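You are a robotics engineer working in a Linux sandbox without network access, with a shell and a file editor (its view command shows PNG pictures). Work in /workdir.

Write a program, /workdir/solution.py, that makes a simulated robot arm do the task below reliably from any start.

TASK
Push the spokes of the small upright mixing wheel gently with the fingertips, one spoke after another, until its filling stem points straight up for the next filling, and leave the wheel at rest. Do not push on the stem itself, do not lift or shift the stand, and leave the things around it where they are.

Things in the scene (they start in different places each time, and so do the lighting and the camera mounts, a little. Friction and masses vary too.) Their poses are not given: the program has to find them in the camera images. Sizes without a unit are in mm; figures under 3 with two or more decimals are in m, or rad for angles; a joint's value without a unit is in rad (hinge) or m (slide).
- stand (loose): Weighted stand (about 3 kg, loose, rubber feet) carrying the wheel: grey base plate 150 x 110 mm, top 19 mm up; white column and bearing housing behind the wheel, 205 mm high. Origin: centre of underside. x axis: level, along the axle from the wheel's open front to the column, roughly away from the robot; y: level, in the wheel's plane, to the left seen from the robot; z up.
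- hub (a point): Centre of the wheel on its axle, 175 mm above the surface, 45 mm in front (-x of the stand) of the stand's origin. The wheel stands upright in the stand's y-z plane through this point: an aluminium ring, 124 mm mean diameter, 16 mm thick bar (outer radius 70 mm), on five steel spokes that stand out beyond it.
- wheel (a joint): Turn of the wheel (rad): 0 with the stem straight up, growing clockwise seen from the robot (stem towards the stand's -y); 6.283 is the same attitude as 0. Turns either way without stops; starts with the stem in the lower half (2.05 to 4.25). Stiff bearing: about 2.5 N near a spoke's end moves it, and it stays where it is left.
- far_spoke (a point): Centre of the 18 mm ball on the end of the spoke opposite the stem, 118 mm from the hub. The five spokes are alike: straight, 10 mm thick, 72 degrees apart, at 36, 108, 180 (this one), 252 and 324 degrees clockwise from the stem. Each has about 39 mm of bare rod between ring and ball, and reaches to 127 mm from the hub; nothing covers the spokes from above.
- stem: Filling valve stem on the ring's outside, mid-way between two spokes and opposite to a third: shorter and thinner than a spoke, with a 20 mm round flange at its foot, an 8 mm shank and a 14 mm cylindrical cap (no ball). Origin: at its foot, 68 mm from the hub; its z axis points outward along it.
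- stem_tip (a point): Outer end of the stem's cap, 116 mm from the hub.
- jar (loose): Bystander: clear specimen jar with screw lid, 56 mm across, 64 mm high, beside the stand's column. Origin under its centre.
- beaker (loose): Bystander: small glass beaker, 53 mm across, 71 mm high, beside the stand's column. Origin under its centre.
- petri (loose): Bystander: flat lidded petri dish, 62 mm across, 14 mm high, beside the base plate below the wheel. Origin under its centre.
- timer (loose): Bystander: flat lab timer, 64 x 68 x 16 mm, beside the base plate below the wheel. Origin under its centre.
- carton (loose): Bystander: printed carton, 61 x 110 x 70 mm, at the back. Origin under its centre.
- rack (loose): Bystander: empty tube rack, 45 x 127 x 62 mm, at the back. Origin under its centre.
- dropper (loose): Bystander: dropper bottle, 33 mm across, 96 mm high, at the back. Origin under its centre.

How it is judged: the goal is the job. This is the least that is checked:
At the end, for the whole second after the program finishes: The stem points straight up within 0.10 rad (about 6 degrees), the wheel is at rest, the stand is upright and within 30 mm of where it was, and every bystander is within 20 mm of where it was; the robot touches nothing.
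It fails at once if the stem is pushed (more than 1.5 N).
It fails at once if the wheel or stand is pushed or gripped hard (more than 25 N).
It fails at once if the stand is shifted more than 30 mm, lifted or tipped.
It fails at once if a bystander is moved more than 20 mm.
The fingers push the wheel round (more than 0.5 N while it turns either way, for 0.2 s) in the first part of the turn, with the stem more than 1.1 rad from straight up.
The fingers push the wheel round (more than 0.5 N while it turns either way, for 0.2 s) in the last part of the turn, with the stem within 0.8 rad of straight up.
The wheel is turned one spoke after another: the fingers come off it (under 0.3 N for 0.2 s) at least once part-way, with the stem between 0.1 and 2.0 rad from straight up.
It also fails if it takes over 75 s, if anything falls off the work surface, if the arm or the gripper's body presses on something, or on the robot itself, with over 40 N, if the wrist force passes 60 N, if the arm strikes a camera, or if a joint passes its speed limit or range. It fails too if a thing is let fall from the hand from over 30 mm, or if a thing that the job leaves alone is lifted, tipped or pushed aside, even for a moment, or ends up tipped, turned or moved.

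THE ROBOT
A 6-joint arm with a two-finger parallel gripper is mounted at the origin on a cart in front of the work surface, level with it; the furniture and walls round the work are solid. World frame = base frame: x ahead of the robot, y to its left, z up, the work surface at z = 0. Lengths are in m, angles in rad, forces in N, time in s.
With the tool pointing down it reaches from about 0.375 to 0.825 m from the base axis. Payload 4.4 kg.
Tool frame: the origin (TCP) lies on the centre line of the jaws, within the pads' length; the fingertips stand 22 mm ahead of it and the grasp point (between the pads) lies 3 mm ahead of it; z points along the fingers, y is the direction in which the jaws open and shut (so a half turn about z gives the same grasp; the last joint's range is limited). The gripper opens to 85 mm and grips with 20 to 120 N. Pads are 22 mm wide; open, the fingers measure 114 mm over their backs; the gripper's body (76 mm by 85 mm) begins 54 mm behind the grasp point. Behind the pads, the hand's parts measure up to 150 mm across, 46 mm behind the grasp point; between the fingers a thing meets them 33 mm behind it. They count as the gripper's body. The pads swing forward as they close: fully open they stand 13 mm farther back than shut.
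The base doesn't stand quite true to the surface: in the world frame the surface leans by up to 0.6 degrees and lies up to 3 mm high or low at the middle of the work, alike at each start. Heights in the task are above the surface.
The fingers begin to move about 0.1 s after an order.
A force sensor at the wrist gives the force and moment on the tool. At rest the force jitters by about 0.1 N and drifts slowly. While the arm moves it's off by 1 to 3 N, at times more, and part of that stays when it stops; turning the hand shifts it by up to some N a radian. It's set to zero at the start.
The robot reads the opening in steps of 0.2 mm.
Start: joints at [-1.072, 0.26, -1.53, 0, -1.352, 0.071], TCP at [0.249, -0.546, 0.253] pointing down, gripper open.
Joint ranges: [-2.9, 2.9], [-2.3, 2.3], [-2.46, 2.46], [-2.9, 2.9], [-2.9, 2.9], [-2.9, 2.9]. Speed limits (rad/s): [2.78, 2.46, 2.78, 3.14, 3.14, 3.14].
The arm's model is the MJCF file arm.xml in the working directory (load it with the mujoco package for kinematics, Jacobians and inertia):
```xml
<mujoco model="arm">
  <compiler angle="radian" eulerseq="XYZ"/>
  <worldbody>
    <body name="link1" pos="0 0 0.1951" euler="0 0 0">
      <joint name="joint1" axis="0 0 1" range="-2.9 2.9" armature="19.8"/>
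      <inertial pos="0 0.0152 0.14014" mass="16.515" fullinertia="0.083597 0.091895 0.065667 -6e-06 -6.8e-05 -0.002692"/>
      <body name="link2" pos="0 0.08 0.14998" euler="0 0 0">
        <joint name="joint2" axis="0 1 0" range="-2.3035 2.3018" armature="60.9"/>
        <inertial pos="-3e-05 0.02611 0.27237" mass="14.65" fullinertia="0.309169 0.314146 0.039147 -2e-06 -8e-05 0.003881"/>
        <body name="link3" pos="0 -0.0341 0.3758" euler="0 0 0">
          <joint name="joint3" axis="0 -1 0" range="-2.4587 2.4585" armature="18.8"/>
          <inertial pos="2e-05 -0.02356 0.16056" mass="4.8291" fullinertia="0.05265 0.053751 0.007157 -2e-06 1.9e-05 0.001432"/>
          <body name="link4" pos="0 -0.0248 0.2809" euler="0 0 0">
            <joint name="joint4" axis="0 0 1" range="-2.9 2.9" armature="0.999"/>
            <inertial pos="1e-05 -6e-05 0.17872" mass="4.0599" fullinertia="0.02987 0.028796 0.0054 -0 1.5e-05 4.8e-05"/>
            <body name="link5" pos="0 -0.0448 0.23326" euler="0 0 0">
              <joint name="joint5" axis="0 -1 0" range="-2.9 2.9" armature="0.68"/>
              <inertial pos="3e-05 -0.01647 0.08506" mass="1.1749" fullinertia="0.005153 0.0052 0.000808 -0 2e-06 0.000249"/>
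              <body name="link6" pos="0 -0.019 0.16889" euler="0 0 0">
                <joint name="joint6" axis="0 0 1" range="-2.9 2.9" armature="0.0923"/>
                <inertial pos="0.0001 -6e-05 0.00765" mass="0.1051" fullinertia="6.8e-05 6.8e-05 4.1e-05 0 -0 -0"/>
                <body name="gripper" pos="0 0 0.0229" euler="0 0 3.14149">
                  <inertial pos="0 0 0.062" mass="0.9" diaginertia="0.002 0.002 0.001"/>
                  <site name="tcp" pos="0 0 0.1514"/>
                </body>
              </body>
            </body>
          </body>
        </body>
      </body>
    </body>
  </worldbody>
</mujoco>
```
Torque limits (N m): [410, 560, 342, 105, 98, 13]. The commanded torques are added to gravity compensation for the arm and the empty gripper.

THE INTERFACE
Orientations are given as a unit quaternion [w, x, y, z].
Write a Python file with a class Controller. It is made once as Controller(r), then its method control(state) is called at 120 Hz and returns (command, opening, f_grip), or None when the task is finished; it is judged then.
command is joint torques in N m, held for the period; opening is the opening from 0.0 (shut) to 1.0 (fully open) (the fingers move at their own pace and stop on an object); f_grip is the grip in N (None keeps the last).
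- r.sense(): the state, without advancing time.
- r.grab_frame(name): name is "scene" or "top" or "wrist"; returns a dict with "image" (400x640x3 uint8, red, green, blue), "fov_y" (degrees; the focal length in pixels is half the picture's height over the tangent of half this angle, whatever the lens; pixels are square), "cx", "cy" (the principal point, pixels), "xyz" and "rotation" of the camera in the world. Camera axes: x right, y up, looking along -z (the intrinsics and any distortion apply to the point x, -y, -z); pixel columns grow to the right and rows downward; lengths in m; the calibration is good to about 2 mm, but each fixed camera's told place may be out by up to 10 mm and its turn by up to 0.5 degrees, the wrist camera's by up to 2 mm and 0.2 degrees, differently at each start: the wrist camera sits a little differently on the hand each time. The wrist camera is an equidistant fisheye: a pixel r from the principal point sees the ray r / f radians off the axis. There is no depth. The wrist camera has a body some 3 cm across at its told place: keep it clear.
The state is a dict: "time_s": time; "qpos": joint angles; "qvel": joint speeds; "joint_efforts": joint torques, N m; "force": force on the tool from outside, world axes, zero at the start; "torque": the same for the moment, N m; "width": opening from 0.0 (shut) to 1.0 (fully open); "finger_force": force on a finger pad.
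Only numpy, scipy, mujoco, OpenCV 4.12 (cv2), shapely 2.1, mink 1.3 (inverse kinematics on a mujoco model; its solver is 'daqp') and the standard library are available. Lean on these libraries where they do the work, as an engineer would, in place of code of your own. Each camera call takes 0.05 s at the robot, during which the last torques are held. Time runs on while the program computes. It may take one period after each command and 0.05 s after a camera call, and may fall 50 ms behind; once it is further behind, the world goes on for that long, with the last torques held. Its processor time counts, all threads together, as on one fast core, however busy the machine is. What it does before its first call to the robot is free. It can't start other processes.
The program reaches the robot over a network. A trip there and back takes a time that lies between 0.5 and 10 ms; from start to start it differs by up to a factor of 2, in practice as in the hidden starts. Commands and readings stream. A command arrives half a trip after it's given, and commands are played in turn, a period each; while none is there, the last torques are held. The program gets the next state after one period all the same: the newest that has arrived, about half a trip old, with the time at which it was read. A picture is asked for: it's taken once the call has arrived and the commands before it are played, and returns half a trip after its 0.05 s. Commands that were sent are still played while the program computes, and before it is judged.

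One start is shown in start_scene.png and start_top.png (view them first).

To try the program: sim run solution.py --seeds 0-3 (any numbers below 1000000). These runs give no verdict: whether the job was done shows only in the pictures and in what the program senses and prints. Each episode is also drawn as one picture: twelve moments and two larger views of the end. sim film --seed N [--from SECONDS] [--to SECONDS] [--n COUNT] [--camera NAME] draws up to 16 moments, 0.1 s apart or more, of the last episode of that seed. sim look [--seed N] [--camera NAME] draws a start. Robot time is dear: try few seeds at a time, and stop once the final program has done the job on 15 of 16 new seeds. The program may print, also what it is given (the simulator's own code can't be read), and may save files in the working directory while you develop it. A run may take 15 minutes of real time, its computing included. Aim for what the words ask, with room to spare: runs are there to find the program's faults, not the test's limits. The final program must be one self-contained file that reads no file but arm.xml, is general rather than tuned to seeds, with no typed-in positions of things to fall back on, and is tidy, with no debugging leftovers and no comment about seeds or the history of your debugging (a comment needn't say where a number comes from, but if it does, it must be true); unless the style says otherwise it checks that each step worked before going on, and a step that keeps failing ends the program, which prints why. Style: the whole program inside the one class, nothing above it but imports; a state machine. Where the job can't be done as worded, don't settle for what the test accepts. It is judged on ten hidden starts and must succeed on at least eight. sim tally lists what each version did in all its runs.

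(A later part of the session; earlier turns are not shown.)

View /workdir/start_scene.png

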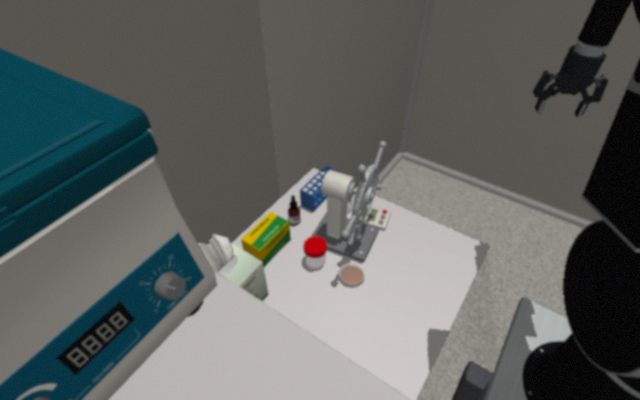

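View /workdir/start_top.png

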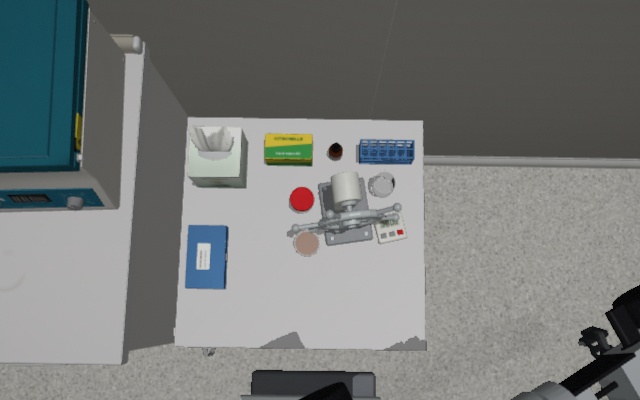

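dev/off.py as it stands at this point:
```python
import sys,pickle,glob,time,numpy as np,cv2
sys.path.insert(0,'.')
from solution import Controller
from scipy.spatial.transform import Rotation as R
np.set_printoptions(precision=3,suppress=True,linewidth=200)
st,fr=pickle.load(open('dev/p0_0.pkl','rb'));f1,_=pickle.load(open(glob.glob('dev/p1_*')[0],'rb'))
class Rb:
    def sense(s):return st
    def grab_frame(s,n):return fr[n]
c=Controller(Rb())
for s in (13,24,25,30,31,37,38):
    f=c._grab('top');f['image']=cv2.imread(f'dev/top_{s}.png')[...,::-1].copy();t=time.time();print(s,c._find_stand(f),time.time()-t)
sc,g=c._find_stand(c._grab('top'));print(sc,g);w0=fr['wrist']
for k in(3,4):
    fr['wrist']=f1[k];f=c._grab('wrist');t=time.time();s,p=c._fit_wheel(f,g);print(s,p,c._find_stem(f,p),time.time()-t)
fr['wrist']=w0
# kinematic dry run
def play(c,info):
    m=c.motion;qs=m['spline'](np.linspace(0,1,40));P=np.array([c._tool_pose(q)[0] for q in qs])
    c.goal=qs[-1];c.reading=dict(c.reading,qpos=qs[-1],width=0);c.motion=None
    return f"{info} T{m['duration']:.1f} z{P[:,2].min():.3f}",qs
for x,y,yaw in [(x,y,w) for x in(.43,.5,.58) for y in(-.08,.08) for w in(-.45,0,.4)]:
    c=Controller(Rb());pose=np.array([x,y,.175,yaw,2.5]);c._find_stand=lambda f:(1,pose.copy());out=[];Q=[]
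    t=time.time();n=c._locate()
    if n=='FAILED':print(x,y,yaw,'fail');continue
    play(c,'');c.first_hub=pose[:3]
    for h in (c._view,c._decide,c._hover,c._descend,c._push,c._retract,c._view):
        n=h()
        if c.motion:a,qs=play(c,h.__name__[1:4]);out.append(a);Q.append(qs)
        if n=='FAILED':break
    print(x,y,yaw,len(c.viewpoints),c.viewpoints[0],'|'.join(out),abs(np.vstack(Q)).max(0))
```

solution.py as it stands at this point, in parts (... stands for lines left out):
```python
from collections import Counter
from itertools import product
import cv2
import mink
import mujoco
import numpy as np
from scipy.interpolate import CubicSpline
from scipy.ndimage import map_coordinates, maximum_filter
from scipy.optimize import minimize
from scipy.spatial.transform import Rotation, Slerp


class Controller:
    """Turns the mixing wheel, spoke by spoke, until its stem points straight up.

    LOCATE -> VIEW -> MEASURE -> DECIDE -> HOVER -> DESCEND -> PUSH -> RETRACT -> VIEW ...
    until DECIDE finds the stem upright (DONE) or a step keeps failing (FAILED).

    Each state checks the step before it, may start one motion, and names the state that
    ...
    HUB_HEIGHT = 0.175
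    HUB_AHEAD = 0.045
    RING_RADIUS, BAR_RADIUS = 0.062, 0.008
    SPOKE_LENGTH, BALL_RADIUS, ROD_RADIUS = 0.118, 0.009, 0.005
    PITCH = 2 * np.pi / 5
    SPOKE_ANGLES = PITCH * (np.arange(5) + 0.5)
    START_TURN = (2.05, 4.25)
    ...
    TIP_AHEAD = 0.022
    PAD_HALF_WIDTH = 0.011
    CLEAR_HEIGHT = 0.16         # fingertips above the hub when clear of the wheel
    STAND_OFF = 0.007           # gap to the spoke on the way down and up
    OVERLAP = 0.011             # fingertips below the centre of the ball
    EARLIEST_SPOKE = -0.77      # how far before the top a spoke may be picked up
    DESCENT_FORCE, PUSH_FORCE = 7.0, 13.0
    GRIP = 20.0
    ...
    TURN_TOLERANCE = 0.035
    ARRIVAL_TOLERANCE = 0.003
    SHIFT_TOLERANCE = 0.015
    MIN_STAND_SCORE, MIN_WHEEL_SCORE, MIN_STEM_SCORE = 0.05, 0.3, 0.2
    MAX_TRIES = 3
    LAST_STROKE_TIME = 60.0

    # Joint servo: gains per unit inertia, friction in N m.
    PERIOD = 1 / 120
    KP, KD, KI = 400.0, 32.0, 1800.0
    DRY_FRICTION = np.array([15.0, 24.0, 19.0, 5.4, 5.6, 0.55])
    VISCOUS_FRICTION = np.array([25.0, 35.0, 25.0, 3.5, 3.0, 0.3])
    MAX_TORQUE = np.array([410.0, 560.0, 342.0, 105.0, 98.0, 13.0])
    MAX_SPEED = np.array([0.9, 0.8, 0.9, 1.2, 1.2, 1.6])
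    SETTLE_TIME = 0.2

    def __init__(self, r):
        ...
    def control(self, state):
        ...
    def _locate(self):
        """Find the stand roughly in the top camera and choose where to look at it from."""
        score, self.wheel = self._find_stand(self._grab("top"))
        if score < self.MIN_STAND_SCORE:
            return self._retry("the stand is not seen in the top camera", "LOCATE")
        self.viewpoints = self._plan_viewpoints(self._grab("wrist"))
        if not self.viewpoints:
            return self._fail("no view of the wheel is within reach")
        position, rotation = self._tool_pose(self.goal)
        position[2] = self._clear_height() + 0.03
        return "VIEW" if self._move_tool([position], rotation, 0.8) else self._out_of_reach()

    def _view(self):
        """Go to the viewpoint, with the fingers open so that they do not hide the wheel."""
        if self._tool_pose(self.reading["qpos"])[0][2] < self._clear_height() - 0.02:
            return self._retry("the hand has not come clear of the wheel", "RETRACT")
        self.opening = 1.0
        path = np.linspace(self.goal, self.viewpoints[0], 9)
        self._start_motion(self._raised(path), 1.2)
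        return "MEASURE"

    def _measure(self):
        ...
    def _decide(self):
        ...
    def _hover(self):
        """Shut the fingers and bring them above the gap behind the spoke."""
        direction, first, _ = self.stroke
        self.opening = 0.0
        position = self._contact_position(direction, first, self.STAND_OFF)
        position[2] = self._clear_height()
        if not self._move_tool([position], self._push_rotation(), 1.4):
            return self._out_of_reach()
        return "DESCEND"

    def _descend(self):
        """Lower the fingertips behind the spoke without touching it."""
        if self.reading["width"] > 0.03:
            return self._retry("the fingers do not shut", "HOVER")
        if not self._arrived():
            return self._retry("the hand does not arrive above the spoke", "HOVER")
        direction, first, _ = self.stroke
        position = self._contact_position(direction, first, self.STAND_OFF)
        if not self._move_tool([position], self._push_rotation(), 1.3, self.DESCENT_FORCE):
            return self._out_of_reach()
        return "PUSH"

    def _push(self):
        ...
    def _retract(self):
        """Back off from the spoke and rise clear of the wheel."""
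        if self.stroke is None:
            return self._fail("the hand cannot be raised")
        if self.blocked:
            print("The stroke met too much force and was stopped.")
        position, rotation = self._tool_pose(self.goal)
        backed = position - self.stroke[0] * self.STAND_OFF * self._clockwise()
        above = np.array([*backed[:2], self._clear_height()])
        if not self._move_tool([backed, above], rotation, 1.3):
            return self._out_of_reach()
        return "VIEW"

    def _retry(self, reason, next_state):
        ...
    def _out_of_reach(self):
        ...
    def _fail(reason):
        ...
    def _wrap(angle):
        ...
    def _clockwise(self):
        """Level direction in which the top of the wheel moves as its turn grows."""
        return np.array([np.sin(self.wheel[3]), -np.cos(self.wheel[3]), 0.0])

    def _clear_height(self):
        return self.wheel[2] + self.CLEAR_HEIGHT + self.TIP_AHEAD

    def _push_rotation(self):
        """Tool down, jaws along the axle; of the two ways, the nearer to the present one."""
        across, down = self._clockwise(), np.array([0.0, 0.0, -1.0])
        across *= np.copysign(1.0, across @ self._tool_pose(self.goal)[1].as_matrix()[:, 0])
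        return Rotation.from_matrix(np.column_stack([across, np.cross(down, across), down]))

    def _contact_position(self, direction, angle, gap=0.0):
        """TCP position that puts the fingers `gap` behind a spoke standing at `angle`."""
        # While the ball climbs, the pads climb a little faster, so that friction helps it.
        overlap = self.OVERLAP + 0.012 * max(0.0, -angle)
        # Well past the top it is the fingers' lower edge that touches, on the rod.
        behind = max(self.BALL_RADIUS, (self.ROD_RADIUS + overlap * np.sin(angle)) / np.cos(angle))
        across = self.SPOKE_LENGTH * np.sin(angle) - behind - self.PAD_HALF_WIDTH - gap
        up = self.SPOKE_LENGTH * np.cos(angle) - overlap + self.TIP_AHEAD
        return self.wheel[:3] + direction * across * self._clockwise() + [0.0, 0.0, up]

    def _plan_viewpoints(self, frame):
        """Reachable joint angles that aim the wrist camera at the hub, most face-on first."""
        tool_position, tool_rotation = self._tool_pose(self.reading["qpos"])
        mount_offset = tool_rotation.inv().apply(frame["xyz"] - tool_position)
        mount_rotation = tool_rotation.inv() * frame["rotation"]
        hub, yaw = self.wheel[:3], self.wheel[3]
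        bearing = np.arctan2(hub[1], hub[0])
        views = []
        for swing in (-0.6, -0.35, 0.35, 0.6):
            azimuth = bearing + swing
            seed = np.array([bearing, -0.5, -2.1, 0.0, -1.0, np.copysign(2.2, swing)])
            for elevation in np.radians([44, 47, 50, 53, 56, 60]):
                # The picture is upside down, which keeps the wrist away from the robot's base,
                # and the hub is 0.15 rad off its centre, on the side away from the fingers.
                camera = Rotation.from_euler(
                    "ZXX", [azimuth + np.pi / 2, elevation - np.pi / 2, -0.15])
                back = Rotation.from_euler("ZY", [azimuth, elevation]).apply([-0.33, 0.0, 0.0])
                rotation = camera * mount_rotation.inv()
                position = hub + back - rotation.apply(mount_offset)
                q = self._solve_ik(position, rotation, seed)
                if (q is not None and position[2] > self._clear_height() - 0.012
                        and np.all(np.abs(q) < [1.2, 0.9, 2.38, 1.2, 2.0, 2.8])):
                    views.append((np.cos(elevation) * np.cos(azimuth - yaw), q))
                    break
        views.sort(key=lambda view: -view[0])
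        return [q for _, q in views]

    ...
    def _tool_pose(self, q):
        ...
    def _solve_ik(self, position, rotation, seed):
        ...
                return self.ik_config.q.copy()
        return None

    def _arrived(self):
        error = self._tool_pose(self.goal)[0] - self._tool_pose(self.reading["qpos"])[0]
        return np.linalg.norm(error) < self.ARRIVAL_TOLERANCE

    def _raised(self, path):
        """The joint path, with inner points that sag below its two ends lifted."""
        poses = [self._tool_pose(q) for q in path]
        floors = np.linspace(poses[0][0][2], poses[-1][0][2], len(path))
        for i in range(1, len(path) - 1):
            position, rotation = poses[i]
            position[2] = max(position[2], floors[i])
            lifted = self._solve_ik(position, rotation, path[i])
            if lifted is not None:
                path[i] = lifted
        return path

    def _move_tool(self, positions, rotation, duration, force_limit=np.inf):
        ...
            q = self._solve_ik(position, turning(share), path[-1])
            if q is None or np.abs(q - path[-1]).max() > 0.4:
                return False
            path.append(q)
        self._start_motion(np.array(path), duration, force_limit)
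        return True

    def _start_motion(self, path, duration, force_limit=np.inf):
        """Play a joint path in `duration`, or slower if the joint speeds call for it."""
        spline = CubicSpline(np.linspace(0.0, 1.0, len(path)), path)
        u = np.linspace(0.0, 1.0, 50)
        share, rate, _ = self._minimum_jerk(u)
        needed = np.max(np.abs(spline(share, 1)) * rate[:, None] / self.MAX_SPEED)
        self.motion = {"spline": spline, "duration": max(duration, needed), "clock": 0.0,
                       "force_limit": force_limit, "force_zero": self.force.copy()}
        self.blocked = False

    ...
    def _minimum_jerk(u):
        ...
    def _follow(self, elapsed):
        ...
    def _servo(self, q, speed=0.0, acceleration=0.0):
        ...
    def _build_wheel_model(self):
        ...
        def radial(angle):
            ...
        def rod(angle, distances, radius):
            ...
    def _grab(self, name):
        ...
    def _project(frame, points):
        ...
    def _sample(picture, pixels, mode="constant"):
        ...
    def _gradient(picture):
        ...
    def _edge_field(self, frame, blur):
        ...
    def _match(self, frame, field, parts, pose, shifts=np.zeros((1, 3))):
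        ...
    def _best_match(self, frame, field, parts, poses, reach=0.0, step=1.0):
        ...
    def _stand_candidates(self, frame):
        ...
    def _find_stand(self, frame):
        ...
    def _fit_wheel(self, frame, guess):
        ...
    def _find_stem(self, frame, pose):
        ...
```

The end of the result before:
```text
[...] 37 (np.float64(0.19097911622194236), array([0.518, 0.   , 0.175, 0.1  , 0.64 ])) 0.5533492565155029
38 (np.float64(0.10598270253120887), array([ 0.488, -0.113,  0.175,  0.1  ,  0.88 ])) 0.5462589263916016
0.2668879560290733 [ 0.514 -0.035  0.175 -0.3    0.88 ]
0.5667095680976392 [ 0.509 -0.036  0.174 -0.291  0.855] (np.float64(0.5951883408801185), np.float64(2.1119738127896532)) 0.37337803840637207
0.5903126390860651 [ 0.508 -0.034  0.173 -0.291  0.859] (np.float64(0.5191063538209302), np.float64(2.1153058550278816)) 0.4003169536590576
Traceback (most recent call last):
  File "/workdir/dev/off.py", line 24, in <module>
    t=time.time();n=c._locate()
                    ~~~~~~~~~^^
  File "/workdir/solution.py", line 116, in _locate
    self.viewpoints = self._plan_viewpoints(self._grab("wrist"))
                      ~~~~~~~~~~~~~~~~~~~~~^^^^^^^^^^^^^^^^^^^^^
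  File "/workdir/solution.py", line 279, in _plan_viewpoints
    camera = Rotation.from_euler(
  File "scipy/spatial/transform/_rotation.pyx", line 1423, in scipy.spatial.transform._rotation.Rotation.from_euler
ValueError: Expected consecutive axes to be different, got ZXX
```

```bash
cd /workdir; python - <<'E'
s=open('solution.py').read()
s=s.replace('''                camera = Rotation.from_euler(
                    "ZXX", [azimuth + np.pi / 2, elevation - np.pi / 2, -0.15])
''','''                camera = Rotation.from_euler(
                    "ZX", [azimuth + np.pi / 2, elevation - np.pi / 2 - 0.15])
''')
open('solution.py','w').write(s)
E
python dev/off.py | tail -n +11
```

```text
0.43 -0.08 -0.45 4 [ 0.572 -0.791 -2.346 -0.565 -1.467 -1.758] vie T3.4 z0.363|hov T1.9 z0.357|des T1.3 z0.275|pus T3.4 z0.275|ret T1.3 z0.281|vie T1.4 z0.357 [1.072 0.791 2.346 0.565 1.609 1.758]
0.43 -0.08 0 4 [-0.904 -0.745 -2.243  0.659 -1.471  1.814] vie T2.3 z0.353|hov T1.5 z0.353|des T1.3 z0.275|pus T3.4 z0.275|ret T1.3 z0.281|vie T1.9 z0.353 [1.072 0.745 2.243 0.659 1.609 1.814]
0.43 -0.08 0.4 4 [-0.904 -0.745 -2.243  0.659 -1.471  1.814] vie T2.3 z0.353|hov T1.7 z0.353|des T1.3 z0.275|pus T3.4 z0.275|ret T1.3 z0.281|vie T1.9 z0.353 [1.072 0.745 2.243 0.659 1.609 1.814]
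Stopped: the motion of LOCATE is out of reach.
0.43 0.08 -0.45 4 [ 0.94  -0.791 -2.346 -0.565 -1.467 -1.758] vie T4.2 z0.363 [1.072 0.791 2.346 0.565 1.609 1.758]
0.43 0.08 0 4 [ 0.94  -0.791 -2.346 -0.565 -1.467 -1.758] vie T4.2 z0.363|hov T1.9 z0.357|des T1.3 z0.275|pus T3.4 z0.275|ret T1.3 z0.281|vie T1.4 z0.357 [1.072 0.791 2.346 0.565 1.609 1.758]
0.43 0.08 0.4 4 [-0.536 -0.745 -2.243  0.659 -1.471  1.814] vie T2.3 z0.353|hov T1.5 z0.353|des T1.3 z0.275|pus T3.4 z0.275|ret T1.3 z0.281|vie T1.9 z0.353 [1.072 0.745 2.243 0.659 1.609 1.814]
0.5 -0.08 -0.45 4 [ 0.581 -0.653 -2.348 -0.683 -1.329 -1.671] vie T3.4 z0.353|hov T1.8 z0.353|des T1.3 z0.275|pus T3.4 z0.275|ret T1.3 z0.281|vie T1.5 z0.353 [1.072 0.653 2.348 0.683 1.609 1.671]
0.5 -0.08 0 4 [-0.551 -0.829 -2.302  0.479 -1.175  2.326] vie T2.6 z0.353|hov T2.1 z0.353|des T1.3 z0.275|pus T3.4 z0.275|ret T1.3 z0.281|vie T1.9 z0.353 [1.072 0.829 2.302 0.479 1.609 2.326]
0.5 -0.08 0.4 4 [-0.731 -0.568 -2.146  0.642 -1.318  1.884] vie T2.1 z0.353|hov T1.7 z0.353|des T1.3 z0.275|pus T3.4 z0.275|ret T1.3 z0.281|vie T1.5 z0.353 [1.072 0.568 2.146 0.642 1.609 1.884]
Stopped: the motion of LOCATE is out of reach.
0.5 0.08 -0.45 4 [ 0.899 -0.653 -2.348 -0.683 -1.329 -1.671] vie T4.1 z0.353 [1.072 0.653 2.348 0.683 1.609 1.671]
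0.5 0.08 0 4 [ 0.899 -0.653 -2.348 -0.683 -1.329 -1.671] vie T4.1 z0.353|hov T1.8 z0.353|des T1.3 z0.275|pus T3.4 z0.275|ret T1.3 z0.281|vie T1.5 z0.353 [1.072 0.653 2.348 0.683 1.609 1.671]
0.5 0.08 0.4 4 [-0.234 -0.829 -2.302  0.479 -1.175  2.326] vie T2.6 z0.353|hov T2.1 z0.353|des T1.3 z0.275|pus T3.4 z0.275|ret T1.3 z0.281|vie T1.8 z0.353 [1.072 0.829 2.302 0.48  1.609 2.326]
0.58 -0.08 -0.45 4 [ 0.319 -0.636 -2.326 -0.563 -1.018 -2.138] vie T2.9 z0.353|hov T1.8 z0.353|des T1.3 z0.275|pus T3.4 z0.275|ret T1.3 z0.281|vie T2.0 z0.353 [1.072 0.636 2.326 0.563 1.609 2.138]
0.58 -0.08 0 4 [-0.43  -0.576 -2.171  0.458 -1.022  2.364] vie T2.7 z0.353|hov T2.0 z0.353|des T1.3 z0.275|pus T3.4 z0.275|ret T1.3 z0.281|vie T1.8 z0.353 [1.072 0.576 2.171 0.459 1.609 2.364]
0.58 -0.08 0.4 4 [-0.595 -0.36  -2.008  0.631 -1.194  1.937] vie T2.2 z0.353|hov T1.7 z0.353|des T1.3 z0.275|pus T3.4 z0.275|ret T1.3 z0.281|vie T1.2 z0.353 [1.072 0.36  2.008 0.631 1.609 1.937]
0.58 0.08 -0.45 4 [ 0.724 -0.433 -2.211 -0.687 -1.17  -1.738] vie T3.7 z0.353|hov T1.5 z0.353|des T1.3 z0.275|pus T3.4 z0.275|ret T1.3 z0.281|vie T1.8 z0.353 [1.072 0.433 2.211 0.687 1.609 1.738]
0.58 0.08 0 4 [ 0.594 -0.636 -2.326 -0.563 -1.018 -2.138] vie T3.5 z0.353|hov T1.9 z0.353|des T1.3 z0.275|pus T3.4 z0.275|ret T1.3 z0.281|vie T2.0 z0.353 [1.072 0.636 2.326 0.563 1.609 2.138]
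0.58 0.08 0.4 4 [-0.156 -0.576 -2.171  0.458 -1.022  2.364] vie T2.7 z0.353|hov T2.0 z0.353|des T1.3 z0.275|pus T3.4 z0.275|ret T1.3 z0.281|vie T1.7 z0.353 [1.072 0.576 2.171 0.461 1.609 2.364]
```

```bash
cd /workdir; python - <<'E'
s=open('solution.py').read()
a=s.index('    def _push_rotation');b=s.index('    def _contact_position')
s=s[:a]+'''    def _hover_joints(self, position):
        """Joint angles with the tool down and the jaws along the axle, the nearer way round."""
        down = np.array([0.0, 0.0, -1.0])
        options = []
        for side in (-1.0, 1.0):
            across = -side * self._clockwise()
            rotation = Rotation.from_matrix(np.column_stack([across, np.cross(down, across), down]))
            seed = np.array([np.arctan2(position[1], position[0]), 0, -1.6, 0, -1.5, side * 1.6])
            q = self._solve_ik(position, rotation, seed)
            if q is not None:
                options.append(q)
        return min(options, key=lambda q: np.linalg.norm(q - self.goal), default=None)

'''+s[b:]
s=s.replace('''        if not self._move_tool([position], self._push_rotation(), 1.4):
            return self._out_of_reach()
''','''        q = self._hover_joints(position)
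        if q is None:
            return self._out_of_reach()
        self._move_joints(q)
''')
s=s.replace("self._push_rotation(), ","")
s=s.replace('''        path = np.linspace(self.goal, self.viewpoints[0], 9)
        self._start_motion(self._raised(path), 1.2)
''','''        self._move_joints(self.viewpoints[0])
''')
s=s.replace('''        position, rotation = self._tool_pose(self.goal)
        position[2] = self._clear_height() + 0.03
        return "VIEW" if self._move_tool([position], rotation, 0.8)''','''        position = self._tool_pose(self.goal)[0]
        position[2] = self._clear_height() + 0.03
        return "VIEW" if self._move_tool([position], 0.8)''')
s=s.replace('''        position, rotation = self._tool_pose(self.goal)
        backed = position - ''','''        backed = self._tool_pose(self.goal)[0] - ''').replace("[backed, above], rotation, ","[backed, above], ")
a=s.index('    def _raised');b=s.index('    def _start_motion')
s=s[:a]+'''    def _move_joints(self, target):
        """Start moving to the joint angles, lifting the TCP wherever its way would sag."""
        path = np.linspace(self.goal, target, 9)
        poses = [self._tool_pose(q) for q in path]
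        floors = np.linspace(poses[0][0][2], poses[-1][0][2], len(path))
        for i in range(1, len(path) - 1):
            position, rotation = poses[i]
            position[2] = max(position[2], floors[i])
            lifted = self._solve_ik(position, rotation, path[i])
            if lifted is not None:
                path[i] = lifted
        self._start_motion(path, 1.4)

    def _move_tool(self, positions, duration, force_limit=np.inf):
        """Start moving the TCP through `positions` without turning it; False if out of reach."""
        start, rotation = self._tool_pose(self.goal)
        corners = np.array([start, *positions])
        lengths = np.r_[0.0, np.cumsum(np.linalg.norm(np.diff(corners, axis=0), axis=1) + 1e-6)]
        path = [self.goal]
        for length in np.linspace(0.0, lengths[-1], int(np.clip(lengths[-1] / 0.004, 8, 30)))[1:]:
            position = [np.interp(length, lengths, axis) for axis in corners.T]
            q = self._solve_ik(position, rotation, path[-1])
            if q is None or np.abs(q - path[-1]).max() > 0.2:
                return False
            path.append(q)
        self._start_motion(np.array(path), duration, force_limit)
        return True

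'''+s[b:]
s=s.replace("import Rotation, Slerp","import Rotation").replace("[1.2, 0.9, 2.38, 1.2, 2.0, 2.8]","[0.85, 0.9, 2.38, 1.2, 2.0, 2.8]")
open('solution.py','w').write(s)
E
python dev/off.py | tail -n +11 | cut -c1-210
mkdir -p dev/logs; cat > dev/logged.py <<'E'
import numpy as np,pickle,time
exec(open('solution.py').read().replace('class Controller:','class Base:'))
class Controller(Base):
    def __init__(s,r):
        s.log=[];s.frames=[];s.fits=[];super().__init__(r)
    def _grab(s,n):
        f=super()._grab(n);s.frames.append(f);return f
    def _decide(s):
        s.fits.append((len(s.frames)-1,s.wheel.copy()));print('   pose',s.wheel.round(4),'expected',s.expected_turn);return super()._decide()
    def control(s,st):
        o=super().control(st)
        s.log.append((st['time_s'],s.state,s.motion is not None,s.goal.copy(),st['qpos'],st['force'],s.integral.copy(),st['width']))
        if o is None:
            n=f"dev/logs/{int(time.time()*100)}.pkl";print(n);pickle.dump((s.log,s.frames,s.fits),open(n,'wb'))
        return o
E
sim run dev/logged.py --seeds 0
```

```text
0.43 -0.08 -0.45 4 [ 0.572 -0.791 -2.346 -0.565 -1.467 -1.758] vie T3.4 z0.363|hov T1.8 z0.357|des T1.3 z0.275|pus T3.4 z0.275|ret T1.3 z0.281|vie T1.4 z0.357 [1.072 0.791 2.346 0.565 1.609 1.758]
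0.43 -0.08 0 4 [-0.808 -0.729 -2.21   0.591 -1.444  1.908] vie T2.2 z0.359|hov T1.4 z0.357|des T1.3 z0.275|pus T3.4 z0.275|ret T1.3 z0.281|vie T1.7 z0.357 [1.072 0.729 2.21  0.591 1.609 1.908]
0.43 -0.08 0.4 4 [-0.808 -0.729 -2.21   0.591 -1.444  1.908] vie T2.2 z0.359|hov T1.6 z0.357|des T1.3 z0.275|pus T3.4 z0.275|ret T1.3 z0.281|vie T1.7 z0.357 [1.072 0.729 2.21  0.591 1.609 1.908]
0.43 0.08 -0.45 4 [ 0.764 -0.709 -2.241 -0.438 -1.433 -1.938] vie T3.8 z0.372|hov T1.4 z0.357|des T1.3 z0.275|pus T3.4 z0.275|ret T1.3 z0.281|vie T1.4 z0.357 [1.072 0.709 2.241 0.438 1.609 1.938]
0.43 0.08 0 4 [ 0.639 -0.843 -2.294 -0.341 -1.363 -2.32 ] vie T3.6 z0.372|hov T4.6 z0.357|des T1.3 z0.275|pus T3.4 z0.275|ret T1.3 z0.281|vie T5.0 z0.357 [1.072 0.843 2.294 0.341 1.609 2.32 ]
0.43 0.08 0.4 4 [-0.536 -0.745 -2.243  0.659 -1.471  1.814] vie T2.3 z0.353|hov T1.4 z0.353|des T1.3 z0.275|pus T3.4 z0.275|ret T1.3 z0.281|vie T1.9 z0.353 [1.072 0.745 2.243 0.659 1.609 1.814]
0.5 -0.08 -0.45 4 [ 0.581 -0.653 -2.348 -0.683 -1.329 -1.671] vie T3.4 z0.353|hov T1.7 z0.353|des T1.3 z0.275|pus T3.4 z0.275|ret T1.3 z0.281|vie T1.5 z0.353 [1.072 0.653 2.348 0.683 1.609 1.671]
0.5 -0.08 0 4 [-0.551 -0.829 -2.302  0.479 -1.175  2.326] vie T2.6 z0.353|hov T2.0 z0.353|des T1.3 z0.275|pus T3.4 z0.275|ret T1.3 z0.281|vie T1.9 z0.353 [1.072 0.829 2.302 0.479 1.609 2.326]
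0.5 -0.08 0.4 4 [-0.731 -0.568 -2.146  0.642 -1.318  1.884] vie T2.1 z0.353|hov T1.6 z0.353|des T1.3 z0.275|pus T3.4 z0.275|ret T1.3 z0.281|vie T1.5 z0.353 [1.072 0.568 2.146 0.642 1.609 1.884]
0.5 0.08 -0.45 4 [ 0.828 -0.626 -2.295 -0.619 -1.316 -1.757] vie T4.0 z0.359|hov T1.6 z0.357|des T1.3 z0.275|pus T3.4 z0.275|ret T1.3 z0.281|vie T1.5 z0.357 [1.072 0.626 2.295 0.619 1.609 1.757]
0.5 0.08 0 4 [ 0.63  -0.766 -2.321 -0.441 -1.205 -2.239] vie T3.5 z0.363|hov T4.5 z0.357|des T1.3 z0.275|pus T3.4 z0.275|ret T1.3 z0.281|vie T4.8 z0.357 [1.072 0.766 2.321 0.441 1.609 2.239]
0.5 0.08 0.4 4 [-0.234 -0.829 -2.302  0.479 -1.175  2.326] vie T2.6 z0.353|hov T2.1 z0.353|des T1.3 z0.275|pus T3.4 z0.275|ret T1.3 z0.281|vie T1.8 z0.353 [1.072 0.829 2.302 0.479 1.609 2.326]
0.58 -0.08 -0.45 4 [ 0.319 -0.636 -2.326 -0.563 -1.018 -2.138] vie T2.9 z0.353|hov T1.8 z0.353|des T1.3 z0.275|pus T3.4 z0.275|ret T1.3 z0.281|vie T2.0 z0.353 [1.072 0.636 2.326 0.563 1.609 2.138]
0.58 -0.08 0 4 [-0.43  -0.576 -2.171  0.458 -1.022  2.364] vie T2.7 z0.353|hov T1.9 z0.353|des T1.3 z0.275|pus T3.4 z0.275|ret T1.3 z0.281|vie T1.8 z0.353 [1.072 0.576 2.171 0.458 1.609 2.364]
0.58 -0.08 0.4 4 [-0.595 -0.36  -2.008  0.631 -1.194  1.937] vie T2.2 z0.353|hov T1.6 z0.353|des T1.3 z0.275|pus T3.4 z0.275|ret T1.3 z0.281|vie T1.4 z0.353 [1.072 0.36  2.008 0.631 1.609 1.937]
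0.58 0.08 -0.45 4 [ 0.724 -0.433 -2.211 -0.687 -1.17  -1.738] vie T3.7 z0.353|hov T1.4 z0.353|des T1.3 z0.275|pus T3.4 z0.275|ret T1.3 z0.281|vie T1.8 z0.353 [1.072 0.433 2.211 0.687 1.609 1.738]
Stopped: the motion of LOCATE is out of reach.
0.58 0.08 0 4 [ 0.594 -0.636 -2.326 -0.563 -1.018 -2.138] vie T3.5 z0.353 [1.072 0.636 2.326 0.563 1.609 2.138]
0.58 0.08 0.4 4 [-0.156 -0.576 -2.171  0.458 -1.022  2.364] vie T2.7 z0.353|hov T2.0 z0.353|des T1.3 z0.275|pus T3.4 z0.275|ret T1.3 z0.281|vie T1.7 z0.353 [1.072 0.576 2.171 0.458 1.609 2.364]
seed 0: ran (17.06 s, 0.99 s of it while the program computed)
  peaks (forces smoothed over 0.04 s; joint_speed as a share of its limit): {'wrist_N': 3.03, 'joint_speed': 0.42}
  printed:
    5.0 s: stem +2.116 rad from straight up (wheel match 0.58, stem match 0.62)
       pose [ 0.5096 -0.0357  0.173  -0.288   2.1163] expected None
    15.5 s: stem +1.281 rad from straight up (wheel match 0.64, stem match 0.44)
       pose [ 0.5095 -0.0356  0.1724 -0.292   1.2807] expected 1.2566370614359172
    Stopped: the motion of HOVER is out of reach.
    dev/logs/179921805194.pkl
seed 0 drawn, picture: /workdir/pics/film_4_0.png
1 run
```

```bash
cd /workdir; sed -i 's/across = -side \* self._clockwise()/across = side * self._clockwise()/' solution.py; python dev/off.py | tail -n +11 | cut -c1-210
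cat > dev/plot.py <<'E'
import sys,pickle,glob,numpy as np,cv2
sys.path.insert(0,'.')
from solution import Controller
np.set_printoptions(precision=1,suppress=True,linewidth=200)
st,fr=pickle.load(open('dev/p0_0.pkl','rb'))
class Rb:
    def sense(s):return st
c=Controller(Rb())
log,frames,fits=pickle.load(open(sorted(glob.glob('dev/logs/*'))[int(sys.argv[1])],'rb'))
for l in log[::int(sys.argv[2])]:
    if l[1] in('PUSH','RETRACT','VIEW'):print(round(l[0],2),l[1],(c._tool_pose(l[4])[0]-c._tool_pose(l[3])[0])*1e3,l[5],l[6],round(l[7],3))
E
python dev/plot.py -1 15
```

```bash
cd /workdir; sim film --seed 0 --from 7 --to 13 --n 12 --camera wrist
```

```text
0.43 -0.08 -0.45 4 [ 0.572 -0.791 -2.346 -0.565 -1.467 -1.758] vie T3.4 z0.363|hov T1.8 z0.357|des T1.3 z0.275|pus T3.4 z0.275|ret T1.3 z0.281|vie T1.4 z0.357 [1.072 0.791 2.346 0.565 1.609 1.758]
0.43 -0.08 0 4 [-0.808 -0.729 -2.21   0.591 -1.444  1.908] vie T2.2 z0.359|hov T1.4 z0.357|des T1.3 z0.275|pus T3.4 z0.275|ret T1.3 z0.281|vie T1.7 z0.357 [1.072 0.729 2.21  0.591 1.609 1.908]
0.43 -0.08 0.4 4 [-0.808 -0.729 -2.21   0.591 -1.444  1.908] vie T2.2 z0.359|hov T1.6 z0.357|des T1.3 z0.275|pus T3.4 z0.275|ret T1.3 z0.281|vie T1.7 z0.357 [1.072 0.729 2.21  0.591 1.609 1.908]
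0.43 0.08 -0.45 4 [ 0.764 -0.709 -2.241 -0.438 -1.433 -1.938] vie T3.8 z0.372|hov T1.4 z0.357|des T1.3 z0.275|pus T3.4 z0.275|ret T1.3 z0.281|vie T1.4 z0.357 [1.072 0.709 2.241 0.438 1.609 1.938]
0.43 0.08 0 4 [ 0.639 -0.843 -2.294 -0.341 -1.363 -2.32 ] vie T3.6 z0.372|hov T1.4 z0.357|des T1.3 z0.275|pus T3.4 z0.275|ret T1.3 z0.281|vie T1.5 z0.357 [1.072 0.843 2.294 0.341 1.609 2.32 ]
0.43 0.08 0.4 4 [-0.536 -0.745 -2.243  0.659 -1.471  1.814] vie T2.3 z0.353|hov T1.4 z0.353|des T1.3 z0.275|pus T3.4 z0.275|ret T1.3 z0.281|vie T1.9 z0.353 [1.072 0.745 2.243 0.659 1.609 1.814]
0.5 -0.08 -0.45 4 [ 0.581 -0.653 -2.348 -0.683 -1.329 -1.671] vie T3.4 z0.353|hov T1.7 z0.353|des T1.3 z0.275|pus T3.4 z0.275|ret T1.3 z0.281|vie T1.5 z0.353 [1.072 0.653 2.348 0.683 1.609 1.671]
0.5 -0.08 0 4 [-0.551 -0.829 -2.302  0.479 -1.175  2.326] vie T2.6 z0.353|hov T2.0 z0.353|des T1.3 z0.275|pus T3.4 z0.275|ret T1.3 z0.281|vie T1.9 z0.353 [1.072 0.829 2.302 0.479 1.609 2.326]
0.5 -0.08 0.4 4 [-0.731 -0.568 -2.146  0.642 -1.318  1.884] vie T2.1 z0.353|hov T1.6 z0.353|des T1.3 z0.275|pus T3.4 z0.275|ret T1.3 z0.281|vie T1.5 z0.353 [1.072 0.568 2.146 0.642 1.609 1.884]
0.5 0.08 -0.45 4 [ 0.828 -0.626 -2.295 -0.619 -1.316 -1.757] vie T4.0 z0.359|hov T1.6 z0.357|des T1.3 z0.275|pus T3.4 z0.275|ret T1.3 z0.281|vie T1.5 z0.357 [1.072 0.626 2.295 0.619 1.609 1.757]
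0.5 0.08 0 4 [ 0.63  -0.766 -2.321 -0.441 -1.205 -2.239] vie T3.5 z0.363|hov T1.7 z0.357|des T1.3 z0.275|pus T3.4 z0.275|ret T1.3 z0.281|vie T1.8 z0.357 [1.072 0.766 2.321 0.441 1.609 2.239]
0.5 0.08 0.4 4 [-0.234 -0.829 -2.302  0.479 -1.175  2.326] vie T2.6 z0.353|hov T2.1 z0.353|des T1.3 z0.275|pus T3.4 z0.275|ret T1.3 z0.281|vie T1.8 z0.353 [1.072 0.829 2.302 0.479 1.609 2.326]
0.58 -0.08 -0.45 4 [ 0.319 -0.636 -2.326 -0.563 -1.018 -2.138] vie T2.9 z0.353|hov T1.8 z0.353|des T1.3 z0.275|pus T3.4 z0.275|ret T1.3 z0.281|vie T2.0 z0.353 [1.072 0.636 2.326 0.563 1.609 2.138]
0.58 -0.08 0 4 [-0.43  -0.576 -2.171  0.458 -1.022  2.364] vie T2.7 z0.353|hov T1.9 z0.353|des T1.3 z0.275|pus T3.4 z0.275|ret T1.3 z0.281|vie T1.8 z0.353 [1.072 0.576 2.171 0.458 1.609 2.364]
0.58 -0.08 0.4 4 [-0.595 -0.36  -2.008  0.631 -1.194  1.937] vie T2.2 z0.353|hov T1.6 z0.353|des T1.3 z0.275|pus T3.4 z0.275|ret T1.3 z0.281|vie T1.4 z0.353 [1.072 0.36  2.008 0.631 1.609 1.937]
0.58 0.08 -0.45 4 [ 0.724 -0.433 -2.211 -0.687 -1.17  -1.738] vie T3.7 z0.353|hov T1.4 z0.353|des T1.3 z0.275|pus T3.4 z0.275|ret T1.3 z0.281|vie T1.8 z0.353 [1.072 0.433 2.211 0.687 1.609 1.738]
0.58 0.08 0 4 [ 0.594 -0.636 -2.326 -0.563 -1.018 -2.138] vie T3.5 z0.353|hov T1.9 z0.353|des T1.3 z0.275|pus T3.4 z0.275|ret T1.3 z0.281|vie T2.0 z0.353 [1.072 0.636 2.326 0.563 1.609 2.138]
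0.58 0.08 0.4 4 [-0.156 -0.576 -2.171  0.458 -1.022  2.364] vie T2.7 z0.353|hov T2.0 z0.353|des T1.3 z0.275|pus T3.4 z0.275|ret T1.3 z0.281|vie T1.7 z0.353 [1.072 0.576 2.171 0.458 1.609 2.364]
0.0 VIEW [0. 0. 0.] [0. 0. 0.] [0. 0. 0. 0. 0. 0.] 1.001
0.69 VIEW [ 0.3 -0.5 -0.7] [-0.9  0.5 -1.4] [-0.  -0.1  0.1 -0.  -0.4 -0. ] 1.001
0.82 VIEW [ 0.1 -0.1 -0.5] [-2.1 -0.2 -0.3] [ 0.  -0.1  0.3 -0.  -0.8 -0. ] 1.001
0.94 VIEW [-0.1  0.2 -0.2] [-0.9 -1.3 -1.5] [-0.  -0.2  0.4 -0.  -0.9 -0. ] 1.001
1.07 VIEW [-0.1  0.2 -0.1] [-0.4  2.1  0.8] [-0.  -0.2  0.5 -0.  -0.9  0. ] 1.001
1.19 VIEW [ 0.  -0.   0.2] [ 0.2 -0.1  1. ] [-0.  -0.1  0.5 -0.  -0.8  0. ] 1.001
1.32 VIEW [ 0.1 -0.2  0.5] [-0.5 -0.   0.3] [-0.   0.   0.5 -0.  -0.9  0. ] 1.001
1.44 VIEW [ 0.1 -0.2  0.5] [-0.3  0.  -0.2] [-0.   0.2  0.5 -0.  -1.1  0. ] 1.001
7.47 PUSH [0.2 0.1 0.2] [-0.6 -0.8  0. ] [-0.   0.  -0.  -0.  -0.   0.1] 0.0
7.59 PUSH [-0.8  0.2  0.5] [-0.4 -0.6  0. ] [-0.1  0.  -0.2 -0.1  0.3  0.2] 0.0
7.72 PUSH [-0.6  0.2  0.4] [-0.5 -0.2 -0. ] [-0.1  0.1 -0.3 -0.1  1.   0.4] 0.0
7.84 PUSH [0.  0.1 0.1] [-0.1 -0.5  0.5] [-0.1  0.2 -0.4 -0.2  1.2  0.5] 0.0
7.97 PUSH [0.1 0.1 0. ] [-0.7 -0.6  0.3] [-0.2  0.2 -0.4 -0.2  1.2  0.6] 0.0
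8.09 PUSH [ 0.1  0.1 -0. ] [-0.8 -0.2  0.5] [-0.2  0.1 -0.4 -0.2  1.1  0.8] 0.0
8.22 PUSH [ 0.   0.1 -0. ] [-1.2 -0.3  0.3] [-0.3  0.1 -0.4 -0.3  1.1  0.9] 0.0
8.34 PUSH [-0.   0.2 -0. ] [-0.9 -1.2  0.9] [-0.3  0.1 -0.4 -0.3  1.1  1.1] 0.0
8.47 PUSH [-0.   0.2 -0. ] [-1.  -0.8 -0.1] [-0.3  0.1 -0.4 -0.4  1.1  1.2] 0.0
8.59 PUSH [-0.1  0.2  0. ] [-0.5 -0.7 -0.3] [-0.4  0.1 -0.4 -0.4  1.1  1.3] 0.0
8.72 PUSH [-0.1  0.2  0.1] [-0.5 -0.8  0.1] [-0.4  0.2 -0.4 -0.5  1.2  1.5] 0.0
8.84 PUSH [-0.1  0.2  0.1] [-0.4 -0.7  0.1] [-0.5  0.2 -0.4 -0.5  1.3  1.6] 0.0
8.97 RETRACT [-0.1  0.1  0.1] [-0.6 -0.7  0.1] [-0.   0.  -0.  -0.   0.   0.1] 0.0
9.09 RETRACT [-0.2 -0.1  0.1] [-0.7 -0.7  0.1] [ 0.   0.1 -0.  -0.1  0.1  0.3] 0.0
9.22 RETRACT [-0.3 -0.2  0.1] [-0.7 -1.4 -0. ] [ 0.1  0.2  0.  -0.1  0.2  0.8] 0.0
9.34 RETRACT [-0.5 -0.  -0.4] [-0.2 -0.6 -0.1] [ 0.2  0.2  0.2 -0.1  0.3  1.6] 0.0
9.47 RETRACT [-0.3  0.1 -0.3] [-0.5 -1.3  0.2] [ 0.2  0.2  0.4 -0.2  0.4  1.9] 0.0
9.59 RETRACT [ 0.6 -0.  -0.1] [-1.9 -2.7  0.4] [ 0.3  0.2  0.4 -0.2  0.2  1.8] 0.0
9.72 RETRACT [ 1.2 -0.1 -0.1] [-1.6 -3.  -1. ] [ 0.3  0.2  0.4 -0.3 -0.5  1.8] 0.0
9.84 RETRACT [ 0.6  0.  -0. ] [-0.  -2.8 -0.5] [ 0.3  0.2  0.4 -0.3 -1.1  1.8] -0.0
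9.97 RETRACT [0.3 0.  0. ] [-1.5 -2.6 -2.1] [ 0.3  0.2  0.4 -0.3 -1.4  1.6] -0.0
10.09 RETRACT [0.1 0.  0. ] [-0.1 -3.   1.6] [ 0.3  0.2  0.4 -0.4 -1.5  1.6] -0.0
10.22 RETRACT [-0.3  0.   0.1] [-1.3 -2.5  1.5] [ 0.3  0.2  0.4 -0.4 -1.4  1.5] -0.0
10.34 RETRACT [-1.2  0.   0. ] [-0.1 -3.4  0.6] [ 0.3  0.2  0.4 -0.4 -0.9  1.5] 0.0
10.47 RETRACT [-1.9  0.   0. ] [-0.9 -1.8  1.4] [ 0.3  0.2  0.3 -0.4  0.2  1.5] 0.0
10.59 RETRACT [-1.  0. -0.] [-1.8 -2.1  1.7] [ 0.3  0.2  0.4 -0.5  1.2  1.6] -0.0
10.72 RETRACT [-0.3  0.   0. ] [-1.6 -2.7  2.4] [ 0.3  0.2  0.4 -0.5  1.6  1.7] 0.0
10.84 RETRACT [0.2 0.1 0.3] [-2.1 -2.6  1. ] [ 0.3  0.2  0.3 -0.6  1.7  1.7] 0.0
10.97 RETRACT [0.5 0.1 0.8] [-1.5 -1.5  2.4] [ 0.3  0.2  0.  -0.6  1.8  1.7] 0.0
11.09 RETRACT [0.5 0.1 0.5] [-0.9 -2.2  2.5] [ 0.3  0.2 -0.2 -0.6  1.8  1.8] 0.0
11.22 RETRACT [0.4 0.1 0.2] [-1.4 -1.1  2. ] [ 0.3  0.2 -0.4 -0.7  1.7  1.7] 0.0
11.34 RETRACT [0.3 0.1 0.1] [-0.9 -1.6  2.3] [ 0.3  0.2 -0.5 -0.7  1.5  1.7] 0.0
11.47 RETRACT [0.3 0.1 0.3] [-0.5 -1.6  2.5] [ 0.3  0.2 -0.6 -0.7  1.4  1.7] -0.0
11.59 RETRACT [ 0.2 -0.1  0.4] [-0.3 -1.6  3. ] [ 0.3  0.2 -0.7 -0.8  1.4  1.8] -0.0
11.72 RETRACT [ 0.2 -0.1  0.4] [-0.4 -1.6  2.7] [ 0.4  0.3 -0.9 -0.8  1.5  1.9] -0.0
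11.84 RETRACT [ 0.2 -0.1  0.4] [-0.4 -1.8  2.8] [ 0.4  0.3 -1.  -0.8  1.6  2. ] -0.0
11.97 VIEW [0.3 0.2 0.4] [-0.4 -1.2  2. ] [ 0.   0.  -0.2 -0.   0.1  0.1] -0.0
12.09 VIEW [0.  0.4 0. ] [ 0.1 -0.3 -0.3] [-0.1 -0.1 -0.3 -0.1  0.1 -0.5] 0.0
12.22 VIEW [ 0.6  0.2 -0.6] [-0.5 -1.2 -0.4] [-0.2 -0.1 -0.3 -0.1 -0.1 -1.3] 0.0
12.34 VIEW [ 0.   0.  -0.8] [-0.4 -0.1 -0.1] [-0.2 -0.2 -0.  -0.2 -0.7 -1.7] 0.0
12.47 VIEW [-0.1  0.  -0.4] [-1.3  0.8  0.4] [-0.1 -0.2  0.2 -0.2 -1.  -2.2] 0.0
12.59 VIEW [-0.1  0.  -0.2] [-0.9  0.  -0.1] [-0.1 -0.1  0.4 -0.2 -1.  -2.6] 0.0
12.72 VIEW [-0.   0.  -0.1] [-1.1 -1.3 -0.2] [-0.1 -0.1  0.4 -0.3 -1.  -3.1] 0.0
12.84 VIEW [ 0.  0. -0.] [-1.2 -0.6  0.5] [-0.1 -0.2  0.4 -0.3 -1.  -3.6] 0.0
12.97 VIEW [0.1 0.  0. ] [-0.1 -1.   0.8] [-0.1 -0.2  0.4 -0.4 -1.1 -4. ] 0.0
13.09 VIEW [ 0.1  0.  -0.1] [-0.4 -0.5  0.1] [-0.1 -0.2  0.4 -0.4 -1.1 -4.5] 0.0
13.22 VIEW [ 0.1  0.  -0.2] [-0.5 -0.7  0. ] [-0.1 -0.2  0.4 -0.5 -1.2 -4.9] 0.0
13.34 VIEW [ 0.1  0.  -0.2] [-0.5 -0.5 -0. ] [-0.1 -0.3  0.4 -0.5 -1.2 -5.4] 0.0
```

```text
picture: /workdir/pics/part_0_0.png
```

View /workdir/pics/part_0_0.png

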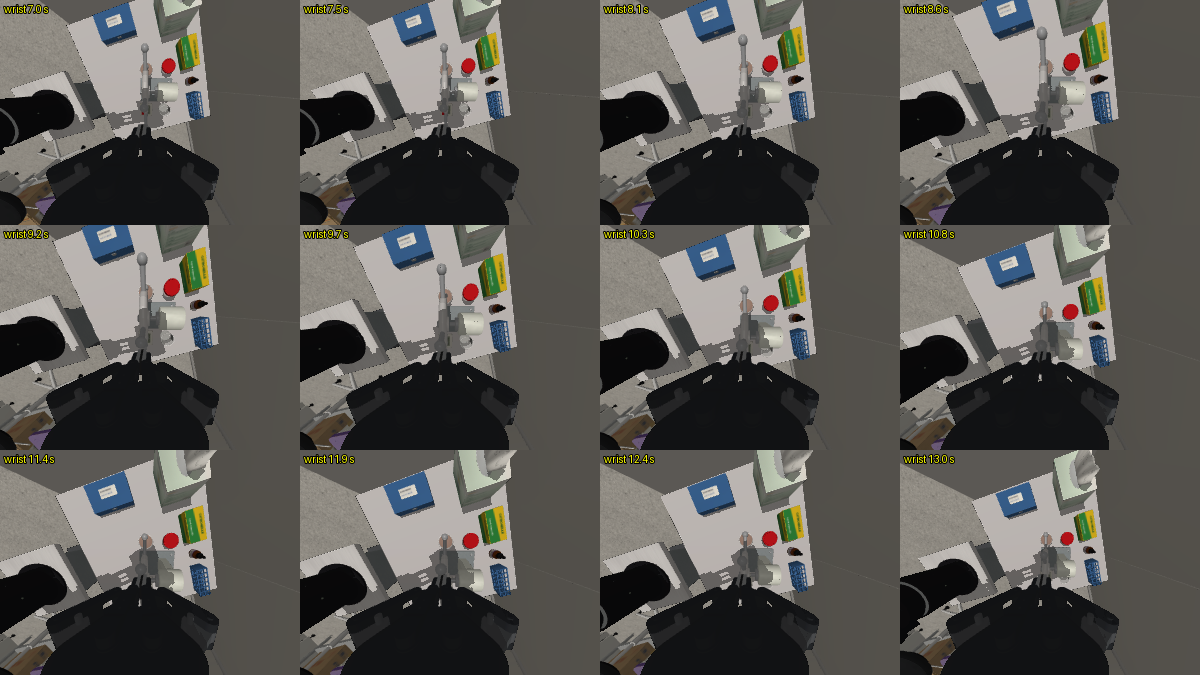

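```bash
cd /workdir; sed -i 's/\[15.0, 24.0, 19.0, 5.4, 5.6, 0.55\]/[15.0, 25.0, 20.0, 5.6, 6.0, 0.58]/' solution.py; sim run dev/logged.py --seeds 20; sim run dev/logged.py --seeds 23;  sim run dev/logged.py --seeds 31; sim run dev/logged.py --seeds 38
```

```text
seed 20: ran (37.96 s, 1.25 s of it while the program computed)
  peaks (forces smoothed over 0.04 s; joint_speed as a share of its limit): {'wrist_N': 8.21, 'joint_speed': 0.51}
  printed:
    4.6 s: stem +3.078 rad from straight up (wheel match 0.55, stem match 0.50)
       pose [ 0.4796 -0.0254  0.1709  0.0084  3.078 ] expected None
    14.2 s: stem +2.526 rad from straight up (wheel match 0.49, stem match 0.41)
       pose [ 0.4777 -0.0257  0.1726  0.0137  2.5256] expected 2.5132741228718345
    25.2 s: stem +1.281 rad from straight up (wheel match 0.52, stem match 0.77)
       pose [ 0.4777 -0.0256  0.1725  0.0176  1.2814] expected 1.2566370614359172
    36.3 s: stem +0.024 rad from straight up (wheel match 0.53, stem match 0.53)
       pose [ 0.4778 -0.0256  0.1724  0.017   0.0242] expected 0.0
    Done: the stem points straight up.
    dev/logs/179921817351.pkl
seed 20 drawn, picture: /workdir/pics/film_5_20.png
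1 run
seed 23: ran (27.81 s, 0.8 s of it while the program computed)
  peaks (forces smoothed over 0.04 s; joint_speed as a share of its limit): {'wrist_N': 7.04, 'joint_speed': 0.41}
  printed:
    4.9 s: stem +2.097 rad from straight up (wheel match 0.53, stem match 0.63)
       pose [ 0.5123  0.0073  0.1734 -0.2308  2.0974] expected None
    15.2 s: stem +1.275 rad from straight up (wheel match 0.55, stem match 0.60)
       pose [ 0.5122  0.0076  0.1737 -0.2363  1.2746] expected 1.2566370614359172
    26.2 s: stem +0.018 rad from straight up (wheel match 0.54, stem match 0.43)
       pose [ 0.5118  0.0079  0.1745 -0.2384  0.0177] expected 0.0
    Done: the stem points straight up.
    dev/logs/179921823252.pkl
seed 23 drawn, picture: /workdir/pics/film_6_23.png
1 run
seed 31: ran (35.91 s, 1.02 s of it while the program computed)
  peaks (forces smoothed over 0.04 s; joint_speed as a share of its limit): {'wrist_N': 4.21, 'joint_speed': 0.51}
  printed:
    4.3 s: stem -2.262 rad from straight up (wheel match 0.55, stem match 0.57)
       pose [ 0.5267 -0.0702  0.1708 -0.022  -2.2622] expected None
    14.9 s: stem -1.289 rad from straight up (wheel match 0.54, stem match 0.57)
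       pose [ 0.5253 -0.0697  0.1722 -0.015  -1.289 ] expected -1.2566370614359172
    25.8 s: stem -0.041 rad from straight up (wheel match 0.55, stem match 0.09)
       pose [ 0.5258 -0.07    0.172  -0.0144 -0.041 ] expected 0.0
    34.4 s: stem -0.022 rad from straight up (wheel match 0.55, stem match 0.24)
       pose [ 0.5255 -0.07    0.1719 -0.0118 -0.0216] expected 0.0
    Done: the stem points straight up.
    dev/logs/179921831021.pkl
seed 31 drawn, picture: /workdir/pics/film_7_31.png
1 run
seed 38: ran (46.58 s, 1.16 s of it while the program computed)
  peaks (forces smoothed over 0.04 s; joint_speed as a share of its limit): {'wrist_N': 4.01, 'joint_speed': 0.51}
  printed:
    4.2 s: stem -3.082 rad from straight up (wheel match 0.61, stem match 0.66)
       pose [ 0.4936 -0.0534  0.1744  0.076  -3.0823] expected None
    14.0 s: stem -2.558 rad from straight up (wheel match 0.63, stem match 0.74)
       pose [ 0.494  -0.0536  0.1736  0.0841 -2.5582] expected -2.5132741228718345
    25.1 s: stem -1.298 rad from straight up (wheel match 0.63, stem match 0.70)
       pose [ 0.494  -0.0537  0.1735  0.0827 -1.2984] expected -1.2566370614359172
    36.2 s: stem -0.040 rad from straight up (wheel match 0.63, stem match 0.30)
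       pose [ 0.494  -0.0538  0.1735  0.0819 -0.0399] expected 0.0
    45.0 s: stem -0.011 rad from straight up (wheel match 0.62, stem match 0.26)
       pose [ 0.4939 -0.0535  0.1735  0.0818 -0.0111] expected 0.0
    Done: the stem points straight up.
    dev/logs/179921837668.pkl
seed 38 drawn, picture: /workdir/pics/film_8_38.png
1 run
```

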